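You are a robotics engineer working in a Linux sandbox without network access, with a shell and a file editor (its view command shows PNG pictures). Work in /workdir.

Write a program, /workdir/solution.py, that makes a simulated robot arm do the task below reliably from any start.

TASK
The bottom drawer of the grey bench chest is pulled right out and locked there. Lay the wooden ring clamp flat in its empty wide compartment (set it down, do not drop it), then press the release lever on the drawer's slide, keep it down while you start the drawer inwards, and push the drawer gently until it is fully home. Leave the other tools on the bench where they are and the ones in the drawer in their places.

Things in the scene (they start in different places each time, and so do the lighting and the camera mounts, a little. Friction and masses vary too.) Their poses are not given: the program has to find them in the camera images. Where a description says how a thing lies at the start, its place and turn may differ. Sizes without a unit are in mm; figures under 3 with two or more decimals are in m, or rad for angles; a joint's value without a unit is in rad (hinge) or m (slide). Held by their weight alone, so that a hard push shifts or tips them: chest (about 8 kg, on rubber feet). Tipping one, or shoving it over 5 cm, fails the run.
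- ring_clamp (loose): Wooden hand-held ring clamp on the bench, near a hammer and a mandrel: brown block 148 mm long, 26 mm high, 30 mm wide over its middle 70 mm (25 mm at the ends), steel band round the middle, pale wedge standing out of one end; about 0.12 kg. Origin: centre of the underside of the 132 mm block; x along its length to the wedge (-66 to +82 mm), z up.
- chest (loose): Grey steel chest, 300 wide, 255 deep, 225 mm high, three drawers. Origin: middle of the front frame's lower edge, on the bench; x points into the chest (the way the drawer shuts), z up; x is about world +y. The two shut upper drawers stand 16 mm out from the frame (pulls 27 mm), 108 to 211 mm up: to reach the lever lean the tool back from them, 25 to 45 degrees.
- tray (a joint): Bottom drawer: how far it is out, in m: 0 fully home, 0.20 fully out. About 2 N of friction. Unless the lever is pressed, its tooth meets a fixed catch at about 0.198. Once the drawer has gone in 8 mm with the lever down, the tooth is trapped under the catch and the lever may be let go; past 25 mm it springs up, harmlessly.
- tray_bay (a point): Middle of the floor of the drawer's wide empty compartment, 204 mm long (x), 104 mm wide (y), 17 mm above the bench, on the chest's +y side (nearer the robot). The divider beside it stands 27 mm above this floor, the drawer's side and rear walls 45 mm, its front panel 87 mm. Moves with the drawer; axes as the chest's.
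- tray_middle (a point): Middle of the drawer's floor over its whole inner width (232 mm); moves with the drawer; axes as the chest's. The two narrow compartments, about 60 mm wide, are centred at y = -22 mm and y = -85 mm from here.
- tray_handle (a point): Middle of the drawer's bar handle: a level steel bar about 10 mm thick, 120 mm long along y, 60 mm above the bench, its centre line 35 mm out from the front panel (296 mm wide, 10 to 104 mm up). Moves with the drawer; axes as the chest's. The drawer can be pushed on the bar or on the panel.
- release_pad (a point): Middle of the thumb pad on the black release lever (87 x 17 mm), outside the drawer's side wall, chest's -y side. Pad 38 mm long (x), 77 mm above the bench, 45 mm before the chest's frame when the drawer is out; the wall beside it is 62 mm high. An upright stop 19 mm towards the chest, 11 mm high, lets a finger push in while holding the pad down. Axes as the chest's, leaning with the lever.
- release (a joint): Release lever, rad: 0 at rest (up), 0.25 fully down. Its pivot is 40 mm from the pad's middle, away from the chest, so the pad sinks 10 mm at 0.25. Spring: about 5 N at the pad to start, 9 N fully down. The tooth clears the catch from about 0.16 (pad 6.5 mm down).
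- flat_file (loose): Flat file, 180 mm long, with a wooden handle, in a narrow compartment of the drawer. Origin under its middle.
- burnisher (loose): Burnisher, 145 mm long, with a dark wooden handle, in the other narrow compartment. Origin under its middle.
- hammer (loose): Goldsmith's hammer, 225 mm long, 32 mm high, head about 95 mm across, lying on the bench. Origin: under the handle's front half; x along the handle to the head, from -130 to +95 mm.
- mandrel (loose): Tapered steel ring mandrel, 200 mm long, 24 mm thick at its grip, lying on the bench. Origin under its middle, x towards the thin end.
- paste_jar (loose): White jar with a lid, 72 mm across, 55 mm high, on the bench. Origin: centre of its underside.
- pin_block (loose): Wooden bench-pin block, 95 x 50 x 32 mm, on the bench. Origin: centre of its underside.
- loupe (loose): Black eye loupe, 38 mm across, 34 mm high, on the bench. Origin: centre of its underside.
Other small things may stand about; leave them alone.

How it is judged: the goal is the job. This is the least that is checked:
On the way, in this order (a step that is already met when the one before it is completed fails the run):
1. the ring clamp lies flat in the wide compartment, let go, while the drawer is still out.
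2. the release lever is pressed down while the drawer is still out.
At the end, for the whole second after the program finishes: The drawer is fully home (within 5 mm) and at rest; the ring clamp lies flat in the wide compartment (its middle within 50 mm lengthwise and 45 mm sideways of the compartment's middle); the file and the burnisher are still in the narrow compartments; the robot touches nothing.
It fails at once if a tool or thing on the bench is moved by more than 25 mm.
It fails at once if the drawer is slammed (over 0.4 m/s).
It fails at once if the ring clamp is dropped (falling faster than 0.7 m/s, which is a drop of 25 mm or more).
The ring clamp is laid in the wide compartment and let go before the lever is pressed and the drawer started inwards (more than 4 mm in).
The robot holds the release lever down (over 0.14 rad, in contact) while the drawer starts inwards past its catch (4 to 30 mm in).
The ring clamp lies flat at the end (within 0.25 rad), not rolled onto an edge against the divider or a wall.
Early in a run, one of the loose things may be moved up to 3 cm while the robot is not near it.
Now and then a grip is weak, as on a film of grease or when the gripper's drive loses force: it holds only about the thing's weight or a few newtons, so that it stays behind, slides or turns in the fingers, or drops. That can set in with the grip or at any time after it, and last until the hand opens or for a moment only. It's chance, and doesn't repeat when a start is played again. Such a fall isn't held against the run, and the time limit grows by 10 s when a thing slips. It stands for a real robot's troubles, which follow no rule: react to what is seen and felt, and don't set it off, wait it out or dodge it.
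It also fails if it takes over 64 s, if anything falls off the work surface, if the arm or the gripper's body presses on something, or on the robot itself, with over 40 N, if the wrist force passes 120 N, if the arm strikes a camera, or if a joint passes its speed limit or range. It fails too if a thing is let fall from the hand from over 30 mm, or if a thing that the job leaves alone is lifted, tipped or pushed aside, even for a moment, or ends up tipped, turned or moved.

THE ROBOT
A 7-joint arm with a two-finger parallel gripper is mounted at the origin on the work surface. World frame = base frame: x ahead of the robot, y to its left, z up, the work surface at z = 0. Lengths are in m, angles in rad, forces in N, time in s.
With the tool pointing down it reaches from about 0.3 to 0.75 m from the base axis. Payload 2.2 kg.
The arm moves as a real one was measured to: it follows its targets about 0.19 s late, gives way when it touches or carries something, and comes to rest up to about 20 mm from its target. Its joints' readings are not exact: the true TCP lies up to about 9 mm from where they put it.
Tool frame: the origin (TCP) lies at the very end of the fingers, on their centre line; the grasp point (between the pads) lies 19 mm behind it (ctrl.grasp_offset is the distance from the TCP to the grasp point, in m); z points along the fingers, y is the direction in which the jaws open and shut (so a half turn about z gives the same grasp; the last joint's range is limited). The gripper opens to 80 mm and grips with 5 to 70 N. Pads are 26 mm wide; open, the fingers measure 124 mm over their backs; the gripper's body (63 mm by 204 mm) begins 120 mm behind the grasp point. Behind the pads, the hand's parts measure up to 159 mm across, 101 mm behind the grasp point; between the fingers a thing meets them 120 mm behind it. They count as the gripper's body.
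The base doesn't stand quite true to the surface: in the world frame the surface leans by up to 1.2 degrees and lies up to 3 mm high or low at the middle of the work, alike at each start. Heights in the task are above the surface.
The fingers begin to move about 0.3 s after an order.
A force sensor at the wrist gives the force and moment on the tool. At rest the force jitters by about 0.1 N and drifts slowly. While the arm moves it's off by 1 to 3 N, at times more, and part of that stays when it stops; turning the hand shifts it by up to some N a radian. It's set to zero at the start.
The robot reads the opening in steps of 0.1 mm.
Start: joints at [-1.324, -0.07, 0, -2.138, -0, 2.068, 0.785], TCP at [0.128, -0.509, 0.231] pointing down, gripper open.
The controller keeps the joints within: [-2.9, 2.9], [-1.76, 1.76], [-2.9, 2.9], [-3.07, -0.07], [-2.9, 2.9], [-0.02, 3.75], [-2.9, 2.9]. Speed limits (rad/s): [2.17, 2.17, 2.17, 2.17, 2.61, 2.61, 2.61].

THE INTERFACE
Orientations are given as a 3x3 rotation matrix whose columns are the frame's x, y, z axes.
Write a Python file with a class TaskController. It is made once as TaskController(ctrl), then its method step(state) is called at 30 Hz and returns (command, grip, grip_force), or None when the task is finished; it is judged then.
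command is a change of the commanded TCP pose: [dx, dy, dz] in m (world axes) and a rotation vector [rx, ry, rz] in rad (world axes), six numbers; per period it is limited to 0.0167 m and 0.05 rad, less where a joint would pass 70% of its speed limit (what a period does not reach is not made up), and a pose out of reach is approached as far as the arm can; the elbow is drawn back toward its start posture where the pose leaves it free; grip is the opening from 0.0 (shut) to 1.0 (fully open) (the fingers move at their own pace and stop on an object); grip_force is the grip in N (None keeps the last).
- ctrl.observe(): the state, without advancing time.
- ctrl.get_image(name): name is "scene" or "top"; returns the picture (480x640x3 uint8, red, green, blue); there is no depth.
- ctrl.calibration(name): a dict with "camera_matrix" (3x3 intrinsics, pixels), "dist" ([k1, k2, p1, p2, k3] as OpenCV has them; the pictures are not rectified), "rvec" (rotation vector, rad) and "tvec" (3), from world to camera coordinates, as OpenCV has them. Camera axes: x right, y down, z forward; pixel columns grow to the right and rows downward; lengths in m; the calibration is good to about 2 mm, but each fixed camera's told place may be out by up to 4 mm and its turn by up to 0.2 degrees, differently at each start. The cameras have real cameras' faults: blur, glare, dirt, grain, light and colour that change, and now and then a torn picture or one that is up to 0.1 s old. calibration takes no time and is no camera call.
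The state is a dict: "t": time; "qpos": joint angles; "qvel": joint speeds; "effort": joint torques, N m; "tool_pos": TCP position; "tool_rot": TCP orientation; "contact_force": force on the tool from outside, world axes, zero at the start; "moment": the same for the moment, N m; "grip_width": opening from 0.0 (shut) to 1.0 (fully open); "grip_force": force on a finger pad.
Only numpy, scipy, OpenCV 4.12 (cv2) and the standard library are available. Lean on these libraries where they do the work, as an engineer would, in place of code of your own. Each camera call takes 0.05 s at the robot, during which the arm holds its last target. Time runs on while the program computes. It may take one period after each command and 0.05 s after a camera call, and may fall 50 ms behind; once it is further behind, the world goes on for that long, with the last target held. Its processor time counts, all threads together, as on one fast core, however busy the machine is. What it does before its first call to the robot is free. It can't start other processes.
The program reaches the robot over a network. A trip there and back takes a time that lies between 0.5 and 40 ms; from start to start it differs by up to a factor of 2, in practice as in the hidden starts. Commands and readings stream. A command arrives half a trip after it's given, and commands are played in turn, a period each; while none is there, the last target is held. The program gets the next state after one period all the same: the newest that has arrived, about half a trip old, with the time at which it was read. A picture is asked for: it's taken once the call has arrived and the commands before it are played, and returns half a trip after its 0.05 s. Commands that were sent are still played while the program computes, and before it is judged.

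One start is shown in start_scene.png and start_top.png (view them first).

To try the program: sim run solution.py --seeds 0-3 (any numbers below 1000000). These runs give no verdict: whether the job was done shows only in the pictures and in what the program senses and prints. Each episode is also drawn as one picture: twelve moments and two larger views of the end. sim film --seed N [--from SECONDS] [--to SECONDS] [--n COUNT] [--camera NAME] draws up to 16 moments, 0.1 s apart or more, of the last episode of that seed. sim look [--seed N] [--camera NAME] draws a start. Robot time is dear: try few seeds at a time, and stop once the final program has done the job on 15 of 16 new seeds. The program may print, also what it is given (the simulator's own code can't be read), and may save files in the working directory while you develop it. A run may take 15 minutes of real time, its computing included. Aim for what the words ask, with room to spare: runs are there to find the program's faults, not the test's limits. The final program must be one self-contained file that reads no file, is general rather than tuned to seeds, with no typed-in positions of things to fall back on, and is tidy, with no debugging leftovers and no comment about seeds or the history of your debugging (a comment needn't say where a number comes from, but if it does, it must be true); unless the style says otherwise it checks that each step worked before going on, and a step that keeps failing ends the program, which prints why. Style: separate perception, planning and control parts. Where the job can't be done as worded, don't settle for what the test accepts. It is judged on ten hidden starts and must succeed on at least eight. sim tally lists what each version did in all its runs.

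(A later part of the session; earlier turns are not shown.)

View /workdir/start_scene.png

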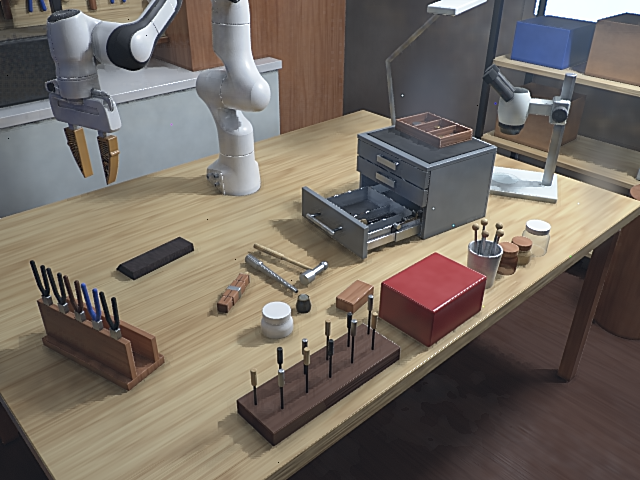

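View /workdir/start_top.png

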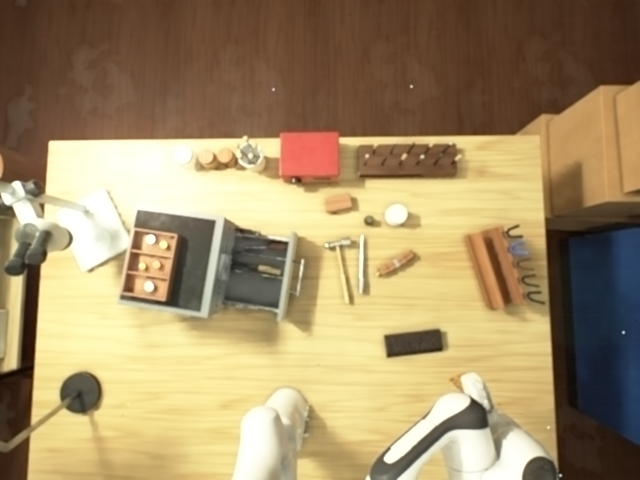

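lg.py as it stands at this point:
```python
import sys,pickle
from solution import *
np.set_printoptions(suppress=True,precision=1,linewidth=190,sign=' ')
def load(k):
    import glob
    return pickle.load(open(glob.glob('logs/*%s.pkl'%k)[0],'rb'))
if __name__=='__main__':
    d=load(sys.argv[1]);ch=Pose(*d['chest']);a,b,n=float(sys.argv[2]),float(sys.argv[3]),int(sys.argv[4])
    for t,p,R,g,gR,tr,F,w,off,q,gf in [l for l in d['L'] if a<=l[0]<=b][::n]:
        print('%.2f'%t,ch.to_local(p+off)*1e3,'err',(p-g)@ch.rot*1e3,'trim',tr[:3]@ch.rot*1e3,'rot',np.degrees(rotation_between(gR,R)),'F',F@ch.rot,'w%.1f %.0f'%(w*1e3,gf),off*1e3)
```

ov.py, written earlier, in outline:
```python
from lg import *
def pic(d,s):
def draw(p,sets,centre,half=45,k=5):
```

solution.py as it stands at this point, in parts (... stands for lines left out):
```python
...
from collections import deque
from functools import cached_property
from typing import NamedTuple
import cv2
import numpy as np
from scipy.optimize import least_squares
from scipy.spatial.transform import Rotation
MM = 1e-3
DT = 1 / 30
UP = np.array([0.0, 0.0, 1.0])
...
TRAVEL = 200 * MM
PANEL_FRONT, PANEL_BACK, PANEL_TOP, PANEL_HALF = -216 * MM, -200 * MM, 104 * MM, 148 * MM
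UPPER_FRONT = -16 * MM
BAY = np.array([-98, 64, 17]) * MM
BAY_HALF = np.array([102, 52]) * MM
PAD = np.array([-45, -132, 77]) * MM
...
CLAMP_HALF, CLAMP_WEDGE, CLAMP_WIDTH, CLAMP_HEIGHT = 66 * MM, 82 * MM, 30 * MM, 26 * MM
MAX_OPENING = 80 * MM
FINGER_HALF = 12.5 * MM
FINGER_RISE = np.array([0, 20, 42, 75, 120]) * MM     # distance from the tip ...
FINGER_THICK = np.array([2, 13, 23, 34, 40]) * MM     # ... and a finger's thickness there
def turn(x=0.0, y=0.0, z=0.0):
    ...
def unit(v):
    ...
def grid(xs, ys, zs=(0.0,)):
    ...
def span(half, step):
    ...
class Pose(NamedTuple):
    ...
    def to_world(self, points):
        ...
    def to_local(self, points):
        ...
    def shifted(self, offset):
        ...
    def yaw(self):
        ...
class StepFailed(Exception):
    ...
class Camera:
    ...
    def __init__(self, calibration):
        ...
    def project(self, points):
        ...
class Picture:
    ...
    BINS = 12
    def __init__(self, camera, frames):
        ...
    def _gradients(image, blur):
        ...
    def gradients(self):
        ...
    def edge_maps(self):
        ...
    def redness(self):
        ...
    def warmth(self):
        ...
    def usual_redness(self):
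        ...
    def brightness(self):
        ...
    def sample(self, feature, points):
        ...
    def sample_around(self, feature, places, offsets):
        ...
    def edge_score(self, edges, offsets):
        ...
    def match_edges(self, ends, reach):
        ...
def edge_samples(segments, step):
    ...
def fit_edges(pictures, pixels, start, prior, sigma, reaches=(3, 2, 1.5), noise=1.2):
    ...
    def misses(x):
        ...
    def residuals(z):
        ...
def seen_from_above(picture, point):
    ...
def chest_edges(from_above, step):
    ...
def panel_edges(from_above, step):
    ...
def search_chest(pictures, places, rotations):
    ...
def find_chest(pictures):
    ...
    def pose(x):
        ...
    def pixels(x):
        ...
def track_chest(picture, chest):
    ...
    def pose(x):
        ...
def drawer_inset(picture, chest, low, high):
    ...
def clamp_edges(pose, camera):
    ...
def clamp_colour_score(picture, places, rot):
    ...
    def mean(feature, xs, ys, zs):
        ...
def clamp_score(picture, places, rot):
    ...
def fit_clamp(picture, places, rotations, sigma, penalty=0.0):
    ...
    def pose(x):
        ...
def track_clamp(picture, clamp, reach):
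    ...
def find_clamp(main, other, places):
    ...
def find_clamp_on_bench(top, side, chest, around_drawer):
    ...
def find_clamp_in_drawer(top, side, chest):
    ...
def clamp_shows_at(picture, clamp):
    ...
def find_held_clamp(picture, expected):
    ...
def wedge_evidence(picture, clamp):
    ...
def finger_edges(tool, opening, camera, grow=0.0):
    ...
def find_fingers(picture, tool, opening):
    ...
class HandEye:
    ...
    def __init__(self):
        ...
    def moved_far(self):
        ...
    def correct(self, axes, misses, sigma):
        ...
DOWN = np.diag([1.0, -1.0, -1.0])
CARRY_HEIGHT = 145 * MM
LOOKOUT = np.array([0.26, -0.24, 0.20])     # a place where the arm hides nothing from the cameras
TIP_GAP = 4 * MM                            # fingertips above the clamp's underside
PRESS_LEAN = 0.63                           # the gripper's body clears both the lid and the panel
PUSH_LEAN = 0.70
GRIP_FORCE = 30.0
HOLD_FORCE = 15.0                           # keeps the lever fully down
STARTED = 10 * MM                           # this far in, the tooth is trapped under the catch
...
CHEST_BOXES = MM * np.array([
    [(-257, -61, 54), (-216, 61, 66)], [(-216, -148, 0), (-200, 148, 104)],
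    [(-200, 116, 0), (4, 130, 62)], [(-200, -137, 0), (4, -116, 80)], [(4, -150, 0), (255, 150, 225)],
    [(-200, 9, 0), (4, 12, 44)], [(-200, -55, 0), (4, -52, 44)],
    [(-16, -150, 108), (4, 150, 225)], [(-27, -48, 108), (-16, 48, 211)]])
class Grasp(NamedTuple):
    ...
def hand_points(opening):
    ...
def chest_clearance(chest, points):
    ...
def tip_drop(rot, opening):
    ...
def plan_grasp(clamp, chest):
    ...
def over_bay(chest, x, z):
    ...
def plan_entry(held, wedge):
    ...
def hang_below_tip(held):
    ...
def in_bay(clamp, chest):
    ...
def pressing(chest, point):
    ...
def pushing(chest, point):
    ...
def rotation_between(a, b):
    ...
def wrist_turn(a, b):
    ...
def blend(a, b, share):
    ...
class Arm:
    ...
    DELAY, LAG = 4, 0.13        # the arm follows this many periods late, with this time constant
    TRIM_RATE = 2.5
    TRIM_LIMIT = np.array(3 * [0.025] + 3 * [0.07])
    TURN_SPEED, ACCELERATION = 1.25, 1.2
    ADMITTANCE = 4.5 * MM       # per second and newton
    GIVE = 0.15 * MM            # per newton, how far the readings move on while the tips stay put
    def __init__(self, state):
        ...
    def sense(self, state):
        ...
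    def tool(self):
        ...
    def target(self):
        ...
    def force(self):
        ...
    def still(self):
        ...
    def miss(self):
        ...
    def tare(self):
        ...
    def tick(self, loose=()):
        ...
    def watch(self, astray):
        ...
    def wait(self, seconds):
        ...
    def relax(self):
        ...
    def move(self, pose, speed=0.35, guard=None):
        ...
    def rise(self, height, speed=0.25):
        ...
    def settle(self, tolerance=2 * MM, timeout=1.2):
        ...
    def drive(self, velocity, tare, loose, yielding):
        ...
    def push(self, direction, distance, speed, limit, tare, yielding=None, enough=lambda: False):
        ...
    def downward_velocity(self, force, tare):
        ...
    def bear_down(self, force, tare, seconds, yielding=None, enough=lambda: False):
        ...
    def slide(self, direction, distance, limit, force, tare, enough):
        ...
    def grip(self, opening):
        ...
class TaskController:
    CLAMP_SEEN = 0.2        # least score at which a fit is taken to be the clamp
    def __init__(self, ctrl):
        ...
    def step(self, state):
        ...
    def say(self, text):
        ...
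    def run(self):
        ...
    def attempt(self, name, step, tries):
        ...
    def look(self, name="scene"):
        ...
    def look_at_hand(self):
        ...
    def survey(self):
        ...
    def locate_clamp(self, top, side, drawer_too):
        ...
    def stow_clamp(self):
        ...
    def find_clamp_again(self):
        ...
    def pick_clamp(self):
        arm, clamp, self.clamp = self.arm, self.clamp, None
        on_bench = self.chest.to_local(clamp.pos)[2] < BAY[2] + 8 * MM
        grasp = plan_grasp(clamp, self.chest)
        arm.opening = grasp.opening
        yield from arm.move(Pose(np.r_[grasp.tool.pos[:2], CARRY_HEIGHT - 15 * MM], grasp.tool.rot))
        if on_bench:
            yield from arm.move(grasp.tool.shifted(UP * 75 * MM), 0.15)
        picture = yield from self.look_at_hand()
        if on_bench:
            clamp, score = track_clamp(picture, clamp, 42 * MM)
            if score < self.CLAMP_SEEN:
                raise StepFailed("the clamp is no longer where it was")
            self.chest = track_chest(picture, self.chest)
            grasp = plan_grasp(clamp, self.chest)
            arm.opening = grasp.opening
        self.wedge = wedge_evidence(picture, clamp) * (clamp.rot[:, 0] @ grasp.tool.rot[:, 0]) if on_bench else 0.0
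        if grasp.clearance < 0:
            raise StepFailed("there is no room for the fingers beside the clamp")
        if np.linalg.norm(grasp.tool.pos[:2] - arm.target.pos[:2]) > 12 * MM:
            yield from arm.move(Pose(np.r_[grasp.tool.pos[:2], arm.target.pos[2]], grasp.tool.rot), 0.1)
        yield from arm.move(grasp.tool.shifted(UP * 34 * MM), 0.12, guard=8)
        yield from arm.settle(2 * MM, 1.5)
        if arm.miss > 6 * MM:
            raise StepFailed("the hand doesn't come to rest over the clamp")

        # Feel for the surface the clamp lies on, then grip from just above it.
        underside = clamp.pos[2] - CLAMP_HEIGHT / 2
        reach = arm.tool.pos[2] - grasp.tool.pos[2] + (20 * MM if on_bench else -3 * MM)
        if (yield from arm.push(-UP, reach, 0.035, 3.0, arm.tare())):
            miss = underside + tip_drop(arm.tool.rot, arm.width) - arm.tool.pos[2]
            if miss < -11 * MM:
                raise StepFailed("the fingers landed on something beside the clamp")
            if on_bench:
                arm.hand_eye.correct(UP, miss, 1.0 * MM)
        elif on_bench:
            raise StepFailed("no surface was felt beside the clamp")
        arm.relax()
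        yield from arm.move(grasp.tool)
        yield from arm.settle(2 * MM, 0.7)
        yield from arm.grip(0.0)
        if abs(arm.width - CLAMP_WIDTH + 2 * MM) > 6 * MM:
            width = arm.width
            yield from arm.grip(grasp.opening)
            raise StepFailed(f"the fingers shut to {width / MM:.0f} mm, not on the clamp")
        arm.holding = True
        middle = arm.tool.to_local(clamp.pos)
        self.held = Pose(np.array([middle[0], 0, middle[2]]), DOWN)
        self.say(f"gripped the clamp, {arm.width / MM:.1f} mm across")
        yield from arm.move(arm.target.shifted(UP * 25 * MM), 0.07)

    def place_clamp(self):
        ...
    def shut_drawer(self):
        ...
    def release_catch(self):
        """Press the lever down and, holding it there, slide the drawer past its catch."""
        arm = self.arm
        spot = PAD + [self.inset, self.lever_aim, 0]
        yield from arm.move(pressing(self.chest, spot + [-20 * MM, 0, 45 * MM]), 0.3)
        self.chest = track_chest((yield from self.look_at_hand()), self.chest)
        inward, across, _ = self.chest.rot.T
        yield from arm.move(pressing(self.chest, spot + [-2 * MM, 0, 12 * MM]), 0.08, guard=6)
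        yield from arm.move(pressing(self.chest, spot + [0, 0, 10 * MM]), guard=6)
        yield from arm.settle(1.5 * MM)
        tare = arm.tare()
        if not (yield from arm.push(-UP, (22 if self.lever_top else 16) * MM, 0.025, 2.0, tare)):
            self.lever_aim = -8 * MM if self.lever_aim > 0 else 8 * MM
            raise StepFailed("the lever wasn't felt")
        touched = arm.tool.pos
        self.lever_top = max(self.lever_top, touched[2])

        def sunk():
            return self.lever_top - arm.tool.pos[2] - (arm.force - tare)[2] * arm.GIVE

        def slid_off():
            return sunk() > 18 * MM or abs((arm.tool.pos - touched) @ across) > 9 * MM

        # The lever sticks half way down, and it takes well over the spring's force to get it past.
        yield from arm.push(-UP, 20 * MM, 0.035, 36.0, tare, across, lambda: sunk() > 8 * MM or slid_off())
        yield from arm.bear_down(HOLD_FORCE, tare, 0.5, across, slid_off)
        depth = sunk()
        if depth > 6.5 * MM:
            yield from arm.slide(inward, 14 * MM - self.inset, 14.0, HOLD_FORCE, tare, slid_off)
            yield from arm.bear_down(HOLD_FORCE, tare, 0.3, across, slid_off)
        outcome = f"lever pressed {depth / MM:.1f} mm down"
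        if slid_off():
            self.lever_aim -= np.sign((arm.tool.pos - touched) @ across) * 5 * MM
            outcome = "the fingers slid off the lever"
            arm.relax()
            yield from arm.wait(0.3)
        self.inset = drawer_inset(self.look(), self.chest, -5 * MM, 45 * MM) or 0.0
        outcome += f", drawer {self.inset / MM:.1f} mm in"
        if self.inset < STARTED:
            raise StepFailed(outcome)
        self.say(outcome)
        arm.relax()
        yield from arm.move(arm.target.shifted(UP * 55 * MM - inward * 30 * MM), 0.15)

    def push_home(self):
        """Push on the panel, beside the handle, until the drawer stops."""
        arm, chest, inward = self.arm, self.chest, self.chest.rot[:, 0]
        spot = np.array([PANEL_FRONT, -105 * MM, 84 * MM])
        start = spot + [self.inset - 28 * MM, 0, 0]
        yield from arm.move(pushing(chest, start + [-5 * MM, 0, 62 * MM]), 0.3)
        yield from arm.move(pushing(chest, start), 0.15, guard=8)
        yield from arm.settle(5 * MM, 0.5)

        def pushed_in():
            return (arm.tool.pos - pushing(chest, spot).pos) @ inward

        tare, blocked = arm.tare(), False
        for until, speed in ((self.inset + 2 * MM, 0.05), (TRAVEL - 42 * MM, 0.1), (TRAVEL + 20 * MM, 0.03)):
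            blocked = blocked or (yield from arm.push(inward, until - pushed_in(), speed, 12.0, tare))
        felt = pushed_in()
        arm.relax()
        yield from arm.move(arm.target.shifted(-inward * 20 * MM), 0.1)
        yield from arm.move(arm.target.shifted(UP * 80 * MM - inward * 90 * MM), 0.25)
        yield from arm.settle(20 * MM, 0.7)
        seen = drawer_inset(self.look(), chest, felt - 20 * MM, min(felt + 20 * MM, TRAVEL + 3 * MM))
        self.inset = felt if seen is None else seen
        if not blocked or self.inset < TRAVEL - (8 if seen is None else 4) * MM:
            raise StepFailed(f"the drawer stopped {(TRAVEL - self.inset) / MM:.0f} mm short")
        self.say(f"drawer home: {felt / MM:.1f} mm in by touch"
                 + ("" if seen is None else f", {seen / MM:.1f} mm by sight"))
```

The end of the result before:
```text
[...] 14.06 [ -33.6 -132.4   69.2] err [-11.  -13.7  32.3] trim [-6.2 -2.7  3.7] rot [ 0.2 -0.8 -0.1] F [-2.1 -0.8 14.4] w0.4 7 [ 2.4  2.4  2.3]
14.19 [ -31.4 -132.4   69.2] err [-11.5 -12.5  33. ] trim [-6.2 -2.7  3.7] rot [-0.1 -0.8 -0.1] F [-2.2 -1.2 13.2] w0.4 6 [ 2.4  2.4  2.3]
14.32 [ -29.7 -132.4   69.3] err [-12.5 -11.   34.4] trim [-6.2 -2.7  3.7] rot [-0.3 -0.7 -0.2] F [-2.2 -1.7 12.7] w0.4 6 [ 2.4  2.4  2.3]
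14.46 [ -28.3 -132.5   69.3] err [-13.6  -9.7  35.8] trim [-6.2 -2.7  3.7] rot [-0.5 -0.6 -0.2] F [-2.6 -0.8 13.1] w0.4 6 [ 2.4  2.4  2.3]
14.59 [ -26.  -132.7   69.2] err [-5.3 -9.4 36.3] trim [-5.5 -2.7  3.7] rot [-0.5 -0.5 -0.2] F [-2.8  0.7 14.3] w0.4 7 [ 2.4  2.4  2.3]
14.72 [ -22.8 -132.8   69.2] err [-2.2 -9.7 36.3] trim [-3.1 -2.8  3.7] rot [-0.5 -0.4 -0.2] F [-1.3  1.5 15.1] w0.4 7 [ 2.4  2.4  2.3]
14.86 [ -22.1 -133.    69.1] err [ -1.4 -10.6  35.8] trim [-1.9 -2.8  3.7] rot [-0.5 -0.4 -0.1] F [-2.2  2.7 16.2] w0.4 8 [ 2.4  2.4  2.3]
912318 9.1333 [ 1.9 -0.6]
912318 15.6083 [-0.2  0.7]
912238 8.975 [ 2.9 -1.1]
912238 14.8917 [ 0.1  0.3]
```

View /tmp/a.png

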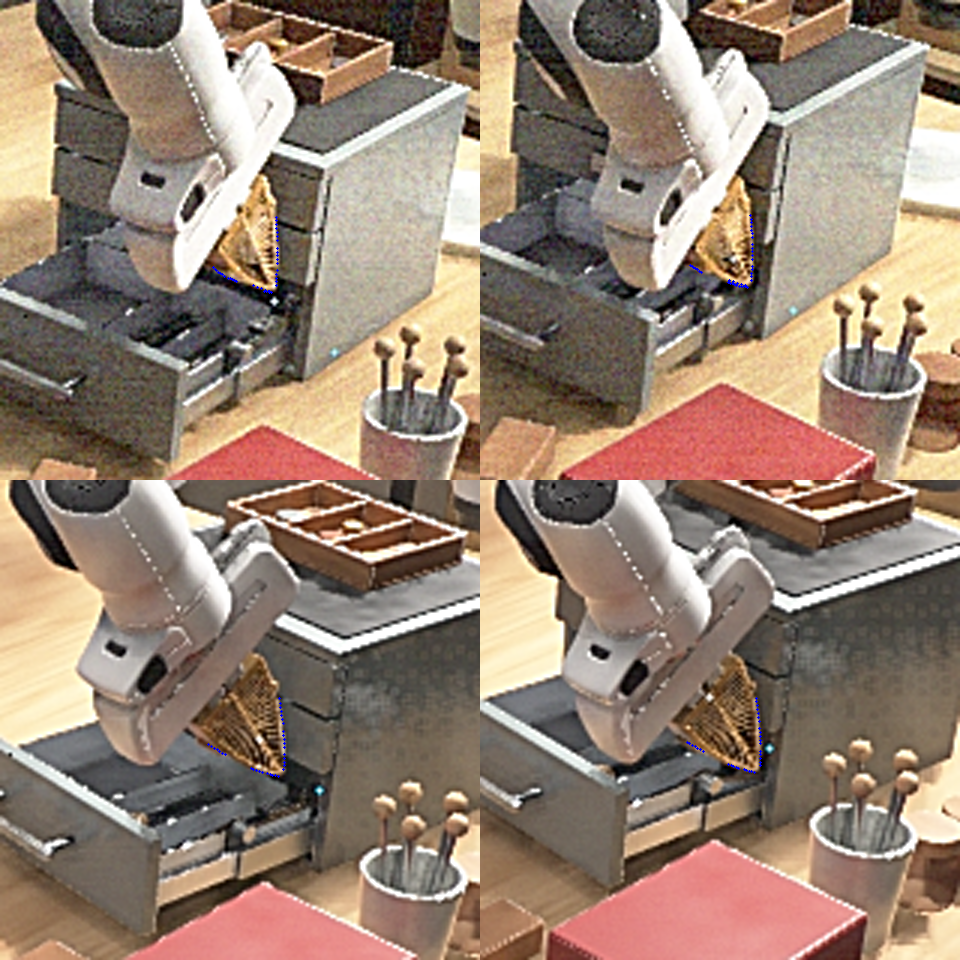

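```bash
cd /workdir && python3 - <<'E'
s=open('solution.py').read()
def rep(a,b):
    global s
    assert s.count(a)==1,(s.count(a),a); s=s.replace(a,b)
rep("""        yield from arm.move(pressing(self.chest, spot + [-2 * MM, 0, 12 * MM]), 0.08, guard=6)
        yield from arm.move(pressing(self.chest, spot + [0, 0, 10 * MM]), guard=6)
        yield from arm.settle(1.5 * MM)
""","""        yield from arm.move(pressing(self.chest, spot + [-2 * MM, 0, 16 * MM]), 0.08, guard=6)
        yield from arm.settle(2.5 * MM)
""")
rep("(22 if self.lever_top else 16) * MM","25 * MM")
rep("14 * MM - self.inset","13 * MM - self.inset")
rep("""        self.inset = felt if seen is None else seen
""","""        self.inset = felt if seen is None else (felt + 2 * seen) / 3
""")
rep("""        self.say(f"gripped the clamp, {arm.width / MM:.1f} mm across")
""","""        self.say(f"gripped the clamp, {arm.width / MM:.1f} mm across"
                 + (": it seems to lie on its side, and can't be turned" if arm.width < CLAMP_HEIGHT else ""))
""")
open('solution.py','w').write(s)
E
cat > droptail.py <<'E'

_B3=TaskController
class TaskController(_B3):
    t0=None
    def step(s,st):
        r=super().step(st)
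        if s.t0 is None and s.arm.holding:
            s.t0=st['t']+[2.0,2.9,4.0,7.0][int(np.random.default_rng().integers(4)) if DROP is None else DROP];print('forced drop at',s.t0)
        if r and s.t0 and s.t0-.3<st['t']<s.t0: return r[0],0.5,r[2]
        return r
E
for k in 0 1 2 3; do (cat solution.py devtail.py; echo "DROP=$k"; cat droptail.py) > drop$k.py; (sim run drop$k.py --seeds $((20+k)) > drop$k.txt 2>&1 &) ; done; sleep 200; while pgrep -f "sim run" >/dev/null; do sleep 5; done; cat drop?.txt
```

```text
seed 20: ran (57.55 s, 1.28 s of it while the program computed)
  peaks (forces smoothed over 0.04 s; joint_speed as a share of its limit): {'wrist_N': 24.19, 'joint_speed': 0.63}
  printed:
    /workdir/logs/r220999527.pkl
     10.3 s  gripped the clamp, 27.9 mm across
    forced drop at 12.2667
     12.9 s  stowing the clamp: the clamp slipped out of the fingers
     24.5 s  gripped the clamp, 23.9 mm across: it seems to lie on its side, and can't be turned
     36.7 s  laid the clamp in the compartment (+5.1 mm from the expected height)
     46.1 s  lever pressed 9.9 mm down, drawer 17.3 mm in
     55.7 s  drawer home: 201.0 mm in by touch, 200.5 mm by sight
     55.7 s  done
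seed 20 drawn, picture: /workdir/pics/film_54_20.png
1 run
seed 21: ran (41.96 s, 1.27 s of it while the program computed)
  peaks (forces smoothed over 0.04 s; joint_speed as a share of its limit): {'wrist_N': 24.27, 'joint_speed': 0.63}
  printed:
    /workdir/logs/r220999297.pkl
     12.1 s  gripped the clamp, 27.8 mm across
    forced drop at 14.9917
     15.6 s  stowing the clamp: the clamp slipped out of the fingers
     18.7 s  the clamp has come to lie on the compartment's floor
     30.5 s  lever pressed 8.7 mm down, drawer 24.8 mm in
     40.0 s  drawer home: 199.5 mm in by touch, 202.1 mm by sight
     40.0 s  done
seed 21 drawn, picture: /workdir/pics/film_55_21.png
1 run
seed 22: ran (40.53 s, 0.97 s of it while the program computed)
  peaks (forces smoothed over 0.04 s; joint_speed as a share of its limit): {'wrist_N': 27.59, 'joint_speed': 0.6}
  printed:
    /workdir/logs/r220999979.pkl
      9.8 s  gripped the clamp, 28.0 mm across
    forced drop at 13.8
     14.4 s  stowing the clamp: the clamp slipped out of the fingers
     17.3 s  the clamp has come to lie on the compartment's floor
     29.0 s  lever pressed 8.2 mm down, drawer 19.9 mm in
     38.6 s  drawer home: 200.3 mm in by touch, 201.5 mm by sight
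     38.6 s  done
seed 22 drawn, picture: /workdir/pics/film_56_22.png
1 run
seed 23: ran (42.98 s, 0.97 s of it while the program computed)
  peaks (forces smoothed over 0.04 s; joint_speed as a share of its limit): {'wrist_N': 25.58, 'joint_speed': 0.59}
  printed:
    /workdir/logs/r220999263.pkl
      9.9 s  gripped the clamp, 27.8 mm across
    forced drop at 16.8917
     17.5 s  stowing the clamp: the clamp slipped out of the fingers
     20.6 s  the clamp has come to lie on the compartment's floor
     31.3 s  lever pressed 9.2 mm down, drawer 17.4 mm in
     41.1 s  drawer home: 204.7 mm in by touch, 199.8 mm by sight
     41.1 s  done
seed 23 drawn, picture: /workdir/pics/film_57_23.png
1 run
```

View /workdir/pics/film_54_20.png

```bash
cd /workdir && python3 lg.py 999297 26 30.6 3|cut -c1-150; echo; python3 lg.py 999979 24.5 29.1 3|cut -c1-150; sim tally | tail -6; python3 - <<'E'
from ov import *
out=[]
for k in('999527','999297','999979','999263'):
    d=load(k);ch=Pose(*d['chest'])
    i=[j for j,s in enumerate(d['S']) if s['name']=='top'][1]
    for s in d['S'][i:i+2]:
        p=pic(d,s);out.append(draw(p,[],ch.to_world([-.15,0,.02]) ,half=80,k=3))
sheet(out,4)
E
```

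View /tmp/a.png

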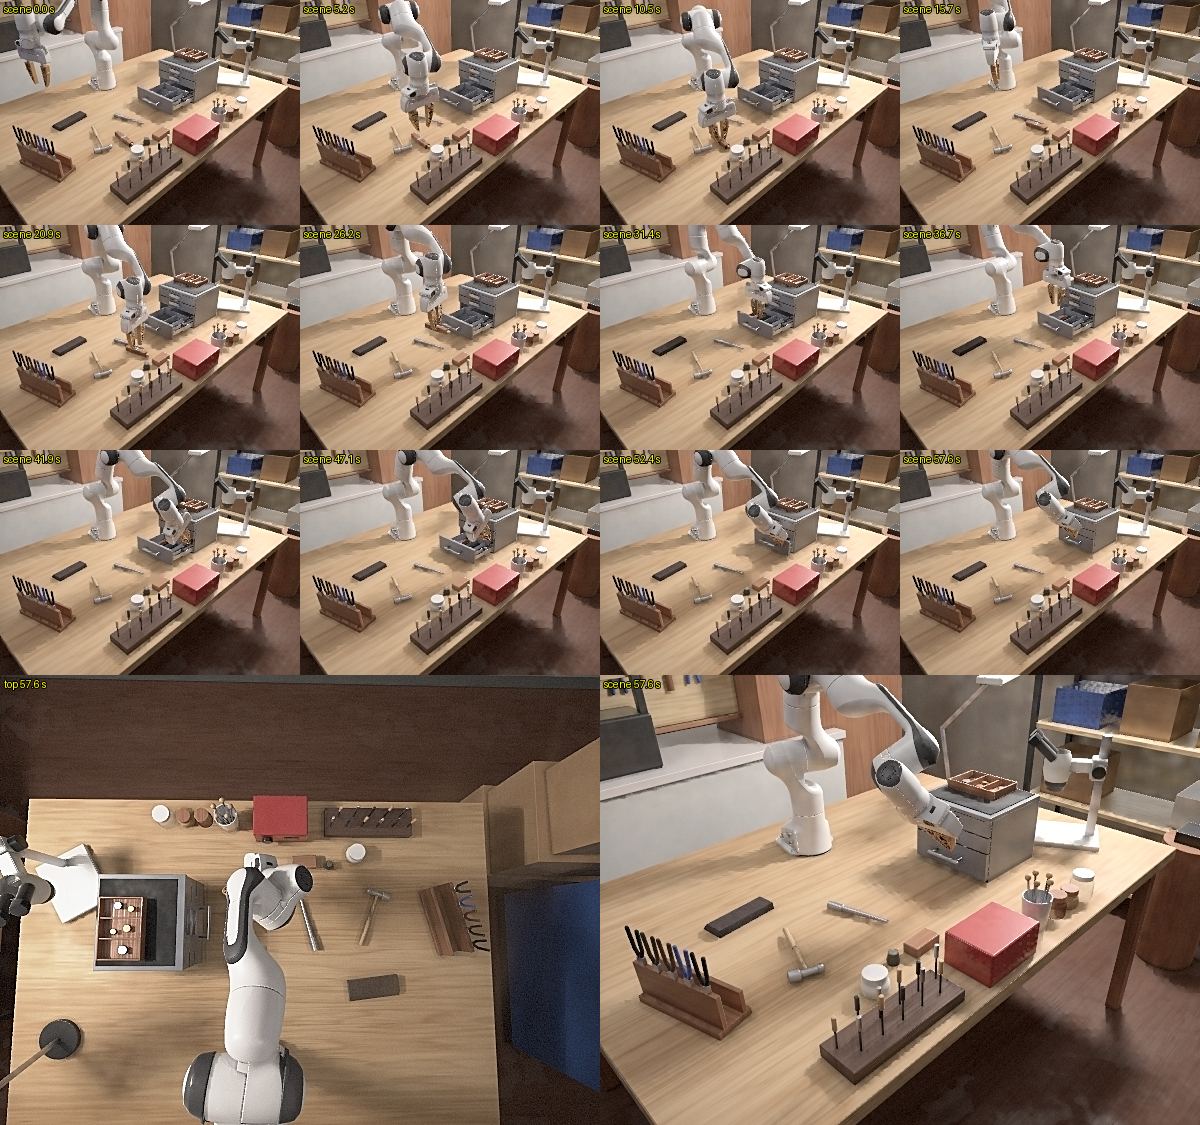

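```text
26.00 [ -45.7 -133.9   91.2] err [ 1.3 -1.9 -1.8] trim [ 3.3 -0.2  6.1] rot [ 0.1  0.3 -0.4] F [ 1.1  1.2  1. ] w0.4 0 [ 3.5  4.4  0.9]
26.10 [ -45.7 -133.9   91.2] err [ 1.3 -1.9 -1. ] trim [ 3.   0.3  6.4] rot [ 0.1  0.3 -0.4] F [ 1.1  1.1  1. ] w0.4 0 [ 3.5  4.4  0.9]
26.20 [ -45.7 -133.9   91.3] err [ 1.3 -1.9  1.6] trim [ 2.7  0.7  6.4] rot [ 0.1  0.3 -0.3] F [ 1.1  1.2  1. ] w0.4 0 [ 3.5  4.4  0.9]
26.30 [ -45.9 -133.6   91.3] err [ 1.2 -1.7  4.1] trim [ 2.4  1.2  6.4] rot [ 0.1  0.2 -0.3] F [ 1.1  1.1  1.1] w0.4 0 [ 3.5  4.4  0.9]
26.40 [ -46.2 -133.2   90.3] err [ 0.8 -1.2  5.6] trim [ 2.2  1.5  6.4] rot [ 0.   0.2 -0.2] F [ 1.  1.  1.] w0.4 0 [ 3.5  4.4  0.9]
26.50 [ -46.8 -132.2   88.5] err [ 0.3 -0.3  6.3] trim [ 2.1  1.7  6.4] rot [-0.1  0.1 -0.2] F [ 1.1  1.   0.8] w0.4 0 [ 3.5  4.4  0.9]
26.60 [ -47.4 -131.1   86.5] err [-0.3  0.8  6.8] trim [ 2.1  1.5  6.4] rot [-0.1  0.1 -0.1] F [ 1.3  0.9  1.1] w0.4 0 [ 3.5  4.4  0.9]
26.70 [ -48.  -130.    84.6] err [-0.9  1.9  7.5] trim [ 2.3  1.1  6.4] rot [-0.2  0.1 -0.1] F [ 1.1  1.2  0.7] w0.4 0 [ 3.5  4.4  0.9]
26.80 [ -48.4 -129.2   83.1] err [-1.3  2.7  8.4] trim [ 2.6  0.5  6.4] rot [-0.2  0.1 -0.1] F [ 1.1  0.9  1.1] w0.4 0 [ 3.5  4.4  0.9]
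26.90 [ -48.7 -128.5   81.7] err [-1.6  3.4  9.5] trim [ 3.  -0.3  6.4] rot [-0.3  0.  -0.1] F [ 1.4  1.2  0.9] w0.4 0 [ 3.5  4.4  0.9]
27.00 [ -49.  -128.    80.4] err [-1.8  3.8 10.7] trim [ 3.4 -1.2  6.4] rot [-0.3  0.  -0. ] F [ 1.2  1.2  1.1] w0.4 0 [ 3.5  4.4  0.9]
27.10 [ -49.  -128.1   78.9] err [-1.8  3.7 12. ] trim [ 3.9 -1.9  6.4] rot [-0.3 -0.  -0. ] F [ 0.5  1.4  4.5] w0.4 2 [ 3.5  4.4  0.9]
27.20 [ -48.9 -128.2   78.9] err [-1.8  3.1 15.6] trim [ 4.4 -1.9  6.4] rot [-0.2 -0.  -0. ] F [ 0.2  2.5  4.6] w0.4 2 [ 3.5  4.4  0.9]
27.30 [ -48.7 -128.1   78.5] err [-1.6  2.7 18.7] trim [ 4.8 -1.9  6.4] rot [-0.2 -0.  -0. ] F [ 0.1  2.   5. ] w0.4 2 [ 3.5  4.4  0.9]
27.40 [ -48.3 -128.1   77.3] err [-1.1  2.2 21. ] trim [ 5.2 -1.9  6.4] rot [-0.1 -0.1 -0. ] F [-0.1  2.1  5.6] w0.4 2 [ 3.5  4.4  0.9]
27.50 [ -47.6 -128.1   75.5] err [-0.4  1.6 22.7] trim [ 5.4 -1.9  6.4] rot [ 0.  -0.1 -0. ] F [-1.8  3.1  9.5] w0.4 4 [ 3.5  4.4  0.9]
27.60 [ -47.7 -128.2   75.2] err [-0.5  0.3 25.9] trim [ 5.5 -1.9  6.4] rot [ 0.1 -0.1  0. ] F [-1.5  4.1  9.2] w0.4 4 [ 3.5  4.4  0.9]
27.70 [ -47.6 -128.2   74.8] err [-0.4 -1.  28.9] trim [ 5.7 -1.9  6.4] rot [ 0.3 -0.2  0. ] F [-2.   4.  11.1] w0.4 5 [ 3.5  4.4  0.9]
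27.80 [ -47.6 -128.1   74.6] err [-0.3 -2.3 32.2] trim [ 5.8 -1.9  6.4] rot [ 0.5 -0.2  0. ] F [-2.2  4.  12.4] w0.4 6 [ 3.5  4.4  0.9]
27.90 [ -47.5 -128.    74.3] err [-0.3 -3.6 35.5] trim [ 5.9 -1.9  6.4] rot [ 0.6 -0.3  0. ] F [-2.6  4.3 14. ] w0.4 6 [ 3.5  4.4  0.9]
28.00 [ -47.5 -128.    74. ] err [-0.2 -5.1 38.7] trim [ 6.  -1.9  6.4] rot [ 0.7 -0.3 -0. ] F [-3.   4.6 15.7] w0.4 7 [ 3.5  4.4  0.9]
28.10 [ -47.4 -128.    73.7] err [-0.1 -6.7 41.8] trim [ 6.1 -1.9  6.4] rot [ 0.8 -0.4 -0.1] F [-3.5  4.4 17.5] w0.4 8 [ 3.5  4.4  0.9]
28.20 [ -47.3 -127.9   73.3] err [ 0.  -8.2 45. ] trim [ 6.1 -1.9  6.4] rot [ 0.9 -0.5 -0.1] F [-3.8  4.4 18.8] w0.4 9 [ 3.5  4.4  0.9]
28.30 [ -47.1 -127.9   72.6] err [ 0.2 -9.4 47.8] trim [ 6.2 -1.9  6.4] rot [ 1.  -0.6 -0.2] F [-2.7  3.2 18. ] w0.4 8 [ 3.5  4.4  0.9]
28.40 [ -45.4 -127.9   66.7] err [ 1.9 -9.6 42.9] trim [ 5.9 -1.9  6.4] rot [ 0.8 -0.8 -0.5] F [-8.5  6.2 35.7] w0.4 19 [ 3.5  4.4  0.9]
28.50 [ -41.5 -127.8   67.4] err [  5.9 -10.8  41.9] trim [ 4.8 -1.9  6.4] rot [ 1.2 -0.9 -0.5] F [-1.1  2.7 20.4] w0.4 10 [ 3.5  4.4  0.9]
28.60 [ -39.8 -127.8   67.5] err [  7.6 -10.9  40.9] trim [ 3.  -1.9  6.4] rot [ 1.3 -1.  -0.5] F [-0.2  1.1 18.4] w0.4 8 [ 3.5  4.4  0.9]
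28.70 [ -39.7 -127.8   67.6] err [  7.6 -11.   39.9] trim [ 1.2 -1.9  6.5] rot [ 1.3 -1.  -0.5] F [-0.2  1.2 18.1] w0.4 8 [ 3.5  4.4  0.9]
28.80 [ -39.8 -127.8   67.6] err [  7.6 -11.   38.9] trim [-0.6 -1.9  6.5] rot [ 1.3 -1.  -0.5] F [-0.1  1.2 18.2] w0.4 8 [ 3.5  4.4  0.9]
28.90 [ -39.8 -127.8   67.6] err [  6.2 -11.1  37.9] trim [-1.3 -1.9  6.5] rot [ 1.3 -1.  -0.5] F [  0.3   1.2  18.1] w0.4 8 [ 3.5  4.4  0.9]
29.00 [ -39.8 -127.8   67.6] err [  4.1 -11.2  37. ] trim [-1.3 -1.9  6.5] rot [ 1.3 -1.  -0.5] F [  0.7   1.2  18. ] w0.4 8 [ 3.5  4.4  0.9]
29.10 [ -39.8 -127.8   67.6] err [  2.1 -11.4  36.2] trim [-1.3 -1.9  6.5] rot [ 1.3 -1.  -0.5] F [  0.6   1.5  17.8] w0.4 8 [ 3.5  4.4  0.9]
29.20 [ -39.8 -127.9   67.6] err [  0.1 -11.7  35.5] trim [-1.3 -1.9  6.5] rot [ 1.3 -1.  -0.5] F [  0.2   1.8  17.5] w0.4 8 [ 3.5  4.4  0.9]
29.30 [ -39.7 -127.8   67.6] err [ -1.7 -12.1  34.8] trim [-1.3 -1.9  6.5] rot [ 1.3 -1.  -0.5] F [-1.2  1.9 17.4] w0.4 8 [ 3.5  4.4  0.9]
29.40 [ -39.5 -127.8   67.7] err [ -3.5 -12.5  34.3] trim [-1.3 -1.9  6.5] rot [ 1.3 -1.  -0.4] F [-1.6  1.7 17. ] w0.4 8 [ 3.5  4.4  0.9]
29.50 [ -38.8 -127.7   67.8] err [ -4.8 -12.4  34.3] trim [-1.3 -1.9  6.5] rot [ 1.1 -1.  -0.3] F [-1.4  0.4 15.2] w0.4 7 [ 3.5  4.4  0.9]
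29.60 [ -37.7 -127.5   67.9] err [ -5.7 -11.5  35.3] trim [-1.3 -1.9  6.5] rot [ 0.9 -0.9 -0.2] F [-0.9 -1.5 12.9] w0.4 6 [ 3.5  4.4  0.9]
29.70 [ -36.5 -127.5   68. ] err [ -6.5 -10.3  36.9] trim [-1.3 -1.9  6.5] rot [ 0.7 -0.9 -0.2] F [-1.2 -1.9 12.1] w0.4 5 [ 3.5  4.4  0.9]
29.80 [ -35.1 -127.6   68. ] err [-7.1 -9.  38.6] trim [-1.3 -1.9  6.5] rot [ 0.4 -0.8 -0.2] F [-1.2 -1.6 12.9] w0.4 5 [ 3.5  4.4  0.9]
29.90 [ -33.3 -127.7   67.9] err [-7.3 -8.3 39.6] trim [-1.3 -1.9  6.5] rot [ 0.3 -0.7 -0.2] F [-1.4  0.1 14.2] w0.4 6 [ 3.5  4.4  0.9]
30.00 [ -30.7 -127.9   67.8] err [-6.8 -8.1 40.2] trim [-1.3 -1.9  6.5] rot [ 0.2 -0.6 -0.1] F [-1.   0.8 15.1] w0.4 7 [ 3.5  4.4  0.9]
30.10 [ -27.8 -128.    67.8] err [-5.8 -8.3 40.3] trim [-1.3 -1.9  6.5] rot [ 0.2 -0.5 -0.1] F [-1.2  1.7 15.7] w0.4 7 [ 3.5  4.4  0.9]
30.20 [ -24.8 -128.    67.8] err [-0.8 -8.6 40.3] trim [-1.  -1.9  6.5] rot [ 0.2 -0.4 -0.1] F [-0.7  1.6 16.2] w0.4 7 [ 3.5  4.4  0.9]
30.30 [ -22.3 -128.    67.8] err [ 1.7 -8.8 40.3] trim [-1.1 -1.9  6.5] rot [ 0.2 -0.4 -0. ] F [-0.6  1.2 16.1] w0.4 7 [ 3.5  4.4  0.9]
30.40 [ -20.9 -128.1   67.8] err [ 3.1 -9.  40.2] trim [-1.7 -1.9  6.5] rot [ 0.2 -0.3 -0. ] F [-0.3  1.9 16.5] w0.4 7 [ 3.5  4.4  0.9]

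24.51 [ -45.7 -133.7   90.9] err [ 1.3 -1.7  0.4] trim [ 2.1  0.4  5.5] rot [ 0.1  0.2 -0.2] F [ 0.4 -1.3 -0.3] w0.4 0 [-1.4  4.  -0.6]
24.61 [ -46.  -133.5   91. ] err [ 1.  -1.5  3. ] trim [ 1.8  0.8  5.5] rot [ 0.1  0.2 -0.1] F [ 0.4 -1.3 -0.4] w0.4 0 [-1.4  4.  -0.6]
24.71 [ -46.4 -133.2   90.5] err [ 0.6 -1.2  5. ] trim [ 1.6  1.1  5.5] rot [ 0.1  0.1 -0.1] F [ 0.3 -1.3  0. ] w0.4 0 [-1.4  4.  -0.6]
24.81 [ -46.8 -132.4   89. ] err [ 0.2 -0.4  6. ] trim [ 1.6  1.3  5.5] rot [ 0.1  0.1 -0.1] F [ 0.4 -1.4 -0.4] w0.4 0 [-1.4  4.  -0.6]
24.91 [ -47.2 -131.4   87.2] err [-0.2  0.6  6.7] trim [ 1.6  1.2  5.5] rot [ 0.   0.  -0.1] F [ 0.3 -1.6 -0.2] w0.4 0 [-1.4  4.  -0.6]
25.01 [ -47.5 -130.3   85.4] err [-0.4  1.6  7.4] trim [ 1.7  0.9  5.5] rot [-0.   0.  -0.1] F [ 0.1 -1.2 -0.2] w0.4 0 [-1.4  4.  -0.6]
25.11 [ -47.7 -129.4   83.7] err [-0.6  2.5  8.2] trim [ 1.8  0.3  5.5] rot [-0.1  0.  -0. ] F [ 0.2 -1.1 -0.5] w0.4 0 [-1.4  4.  -0.6]
25.21 [ -47.9 -128.7   82.3] err [-0.9  3.3  9.3] trim [ 2.  -0.5  5.5] rot [-0.1 -0.  -0. ] F [ 0.3 -1.1 -0.5] w0.4 0 [-1.4  4.  -0.6]
25.31 [ -48.2 -128.2   81.1] err [-1.1  3.7 10.6] trim [ 2.3 -1.4  5.5] rot [-0.2 -0.1 -0. ] F [-0.1 -1.3 -0.3] w0.4 0 [-1.4  4.  -0.6]
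25.41 [ -48.5 -128.2   79.4] err [-1.3  3.8 11.4] trim [ 2.6 -2.3  5.5] rot [-0.2 -0.1 -0. ] F [ 0.5 -1.4 -0.2] w0.4 0 [-1.4  4.  -0.6]
25.51 [ -48.3 -128.2   77.9] err [-1.2  3.7 12.8] trim [ 3.  -3.   5.5] rot [-0.1 -0.1 -0.1] F [-0.6 -0.9  2.9] w0.4 2 [-1.4  4.  -0.6]
25.61 [ -48.4 -128.3   77.9] err [-1.2  3.2 16.3] trim [ 3.3 -3.   5.5] rot [-0.1 -0.1 -0.1] F [-0.7 -0.3  3.4] w0.4 2 [-1.4  4.  -0.6]
25.71 [ -48.3 -128.2   77.5] err [-1.1  2.8 19.3] trim [ 3.6 -3.   5.5] rot [-0.1 -0.1 -0.1] F [-0.5 -0.6  3.7] w0.4 2 [-1.4  4.  -0.6]
25.81 [ -47.9 -128.2   76.3] err [-0.7  2.6 21.6] trim [ 3.8 -3.   5.5] rot [ 0.  -0.1 -0.1] F [ 0.1 -0.9  4.4] w0.4 2 [-1.4  4.  -0.6]
25.91 [ -47.2 -128.2   74.5] err [-0.1  2.3 23.3] trim [ 3.9 -3.   5.5] rot [ 0.2 -0.1 -0.1] F [-1.3 -0.2  8. ] w0.4 4 [-1.4  4.  -0.6]
26.01 [ -47.2 -128.4   74.2] err [-0.   1.2 26.5] trim [ 4.  -3.   5.5] rot [ 0.3 -0.1 -0.1] F [-1.2  1.4  8.6] w0.4 4 [-1.4  4.  -0.6]
26.11 [ -47.2 -128.3   74. ] err [  0.1   0.   29.8] trim [ 4.  -3.   5.5] rot [ 0.3 -0.2 -0. ] F [-1.8  1.4 10.5] w0.4 5 [-1.4  4.  -0.6]
26.21 [ -47.1 -128.3   73.7] err [ 0.1 -1.3 33. ] trim [ 4.  -3.   5.4] rot [ 0.4 -0.2 -0. ] F [-2.2  1.9 12.5] w0.4 6 [-1.4  4.  -0.6]
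26.31 [ -47.1 -128.3   73.4] err [ 0.1 -3.  36.3] trim [ 4.  -3.   5.4] rot [ 0.5 -0.2 -0. ] F [-2.5  2.2 14.2] w0.4 7 [-1.4  4.  -0.6]
26.41 [ -47.1 -128.2   73.3] err [ 0.2 -4.4 39.6] trim [ 4.  -3.   5.4] rot [ 0.6 -0.3 -0. ] F [-2.8  1.7 15.4] w0.4 8 [-1.4  4.  -0.6]
26.51 [ -47.  -128.1   73. ] err [ 0.2 -5.7 42.9] trim [ 4.  -3.   5.5] rot [ 0.8 -0.3 -0. ] F [-3.1  1.7 17.1] w0.4 9 [-1.4  4.  -0.6]
26.61 [ -47.  -128.1   72.8] err [ 0.3 -7.  46.1] trim [ 4.  -3.   5.5] rot [ 0.9 -0.4 -0.1] F [-3.1  1.6 18.1] w0.4 9 [-1.4  4.  -0.6]
26.71 [ -46.9 -128.1   72.4] err [ 0.4 -8.4 49.2] trim [ 4.  -3.   5.5] rot [ 1.  -0.5 -0.2] F [-3.5  1.9 20.4] w0.4 10 [-1.4  4.  -0.6]
26.81 [ -46.7 -128.    71.8] err [ 0.6 -9.6 52.1] trim [ 3.9 -3.   5.5] rot [ 1.1 -0.5 -0.2] F [-2.5  0.9 19.3] w0.4 9 [-1.4  4.  -0.6]
26.91 [ -44.9 -128.3   65.7] err [  2.4 -10.1  46.9] trim [ 3.5 -3.   5.5] rot [ 1.  -0.7 -0.4] F [-8.4  4.4 40.9] w0.4 22 [-1.4  4.  -0.6]
27.01 [ -41.3 -128.1   66.6] err [  6.  -11.4  45. ] trim [ 2.3 -3.   5.5] rot [ 1.4 -0.7 -0.4] F [-1.1  0.4 21.7] w0.4 11 [-1.4  4.  -0.6]
27.11 [ -40.7 -128.1   66.7] err [  6.6 -12.1  42.5] trim [ 0.7 -3.   5.5] rot [ 1.4 -0.7 -0.4] F [-0.9  0.2 20.1] w0.4 10 [-1.4  4.  -0.6]
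27.21 [ -40.7 -128.1   66.7] err [  6.6 -12.8  40. ] trim [-0.9 -3.   5.5] rot [ 1.4 -0.7 -0.4] F [-1.   0.2 20.1] w0.4 10 [-1.4  4.  -0.6]
27.31 [ -40.7 -128.1   66.7] err [  6.5 -13.5  37.6] trim [-2.5 -3.   5.5] rot [ 1.4 -0.7 -0.4] F [-0.8  0.3 20. ] w0.4 10 [-1.4  4.  -0.6]
27.41 [ -40.8 -128.1   66.8] err [  5.2 -14.3  35.6] trim [-3.  -3.   5.5] rot [ 1.4 -0.7 -0.4] F [-0.3  0.3 18.5] w0.4 9 [-1.4  4.  -0.6]
27.51 [ -40.8 -128.2   66.9] err [  3.1 -15.2  34.2] trim [-3.  -3.   5.5] rot [ 1.4 -0.7 -0.4] F [-0.   0.4 17.2] w0.4 9 [-1.4  4.  -0.6]
27.61 [ -40.8 -128.2   66.9] err [  1.1 -16.   33.3] trim [-3.  -3.   5.5] rot [ 1.4 -0.8 -0.4] F [  0.2   0.2  16.2] w0.4 8 [-1.4  4.  -0.6]
27.71 [ -40.7 -128.1   67. ] err [ -0.8 -16.4  32.9] trim [-3.  -3.   5.6] rot [ 1.4 -0.8 -0.4] F [-0.  -0.7 15. ] w0.4 8 [-1.4  4.  -0.6]
27.81 [ -40.6 -128.    67.1] err [ -2.7 -16.5  33. ] trim [-3.  -3.   5.6] rot [ 1.4 -0.8 -0.4] F [-1.  -1.2 14.1] w0.4 7 [-1.4  4.  -0.6]
27.91 [ -40.5 -127.9   67.1] err [ -4.6 -16.3  33.3] trim [-3.  -3.   5.6] rot [ 1.3 -0.8 -0.3] F [-1.7 -1.9 13.9] w0.4 7 [-1.4  4.  -0.6]
28.01 [ -40.3 -127.9   67.1] err [ -6.4 -16.1  33.5] trim [-3.  -3.   5.6] rot [ 1.2 -0.8 -0.2] F [-2.3 -1.8 14. ] w0.4 7 [-1.4  4.  -0.6]
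28.11 [ -39.5 -127.9   67.1] err [ -7.6 -15.9  33.7] trim [-3.  -3.   5.5] rot [ 1.  -0.8 -0.2] F [-2.2 -2.  14.5] w0.4 7 [-1.4  4.  -0.6]
28.21 [ -37.8 -128.    67.1] err [ -7.9 -15.6  33.7] trim [-3.  -3.   5.5] rot [ 0.8 -0.8 -0.2] F [-2.4 -2.2 14.7] w0.4 7 [-1.4  4.  -0.6]
28.31 [ -35.5 -128.    67.1] err [ -7.6 -15.2  33.6] trim [-3.  -3.   5.5] rot [ 0.6 -0.7 -0.2] F [-2.3 -2.6 14.4] w0.4 7 [-1.4  4.  -0.6]
28.41 [ -33.1 -128.    67.1] err [ -7.2 -14.7  33.7] trim [-3.  -3.   5.5] rot [ 0.4 -0.7 -0.2] F [-2.2 -2.5 14.5] w0.4 7 [-1.4  4.  -0.6]
28.51 [ -30.9 -128.1   67.1] err [ -7.  -14.2  33.8] trim [-3.  -3.   5.5] rot [ 0.3 -0.7 -0.2] F [-1.9 -2.8 14.7] w0.4 7 [-1.4  4.  -0.6]
28.61 [ -29.1 -128.1   67.2] err [ -7.1 -13.6  33.9] trim [-3.  -3.   5.5] rot [ 0.1 -0.6 -0.2] F [-1.8 -3.  13.9] w0.4 7 [-1.4  4.  -0.6]
28.71 [ -27.4 -128.1   67.2] err [ -2.7 -12.8  34.4] trim [-2.7 -3.   5.5] rot [ 0.  -0.5 -0.2] F [-2.1 -3.1 13.4] w0.4 6 [-1.4  4.  -0.6]
28.81 [ -26.  -128.2   67.2] err [ -1.3 -12.1  35.1] trim [-1.8 -3.   5.5] rot [-0.1 -0.5 -0.2] F [-2.4 -3.3 12.8] w0.4 6 [-1.4  4.  -0.6]
28.91 [ -25.1 -128.2   67.3] err [ -0.4 -11.1  36. ] trim [-1.4 -3.   5.5] rot [-0.2 -0.4 -0.1] F [-1.3 -3.7 12.3] w0.4 6 [-1.4  4.  -0.6]
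29.01 [ -25.1 -128.2   67.3] err [ 0.2  0.  -0.4] trim [-1.2 -3.   5.5] rot [-0.3 -0.4 -0.1] F [-1.1 -3.5 12.5] w0.4 6 [-1.4  4.  -0.6]
version 13, dev.py: 2 runs, on seeds 14,19; peak wrist force 24 N, highest fall 0 mm, largest shift of a thing to be left alone 0 mm
version 14, drop2.py: 1 runs, on seeds 22; peak wrist force 28 N, highest fall 24 mm, largest shift of a thing to be left alone 0 mm
version 15, drop1.py: 1 runs, on seeds 21; peak wrist force 24 N, highest fall 23 mm, largest shift of a thing to be left alone 0 mm
version 16, drop3.py: 1 runs, on seeds 23; peak wrist force 26 N, highest fall 70 mm, largest shift of a thing to be left alone 0 mm
version 17, drop0.py: 1 runs, on seeds 20; peak wrist force 24 N, highest fall 94 mm, largest shift of a thing to be left alone 2 mm
The program as it stands hasn't run.
```

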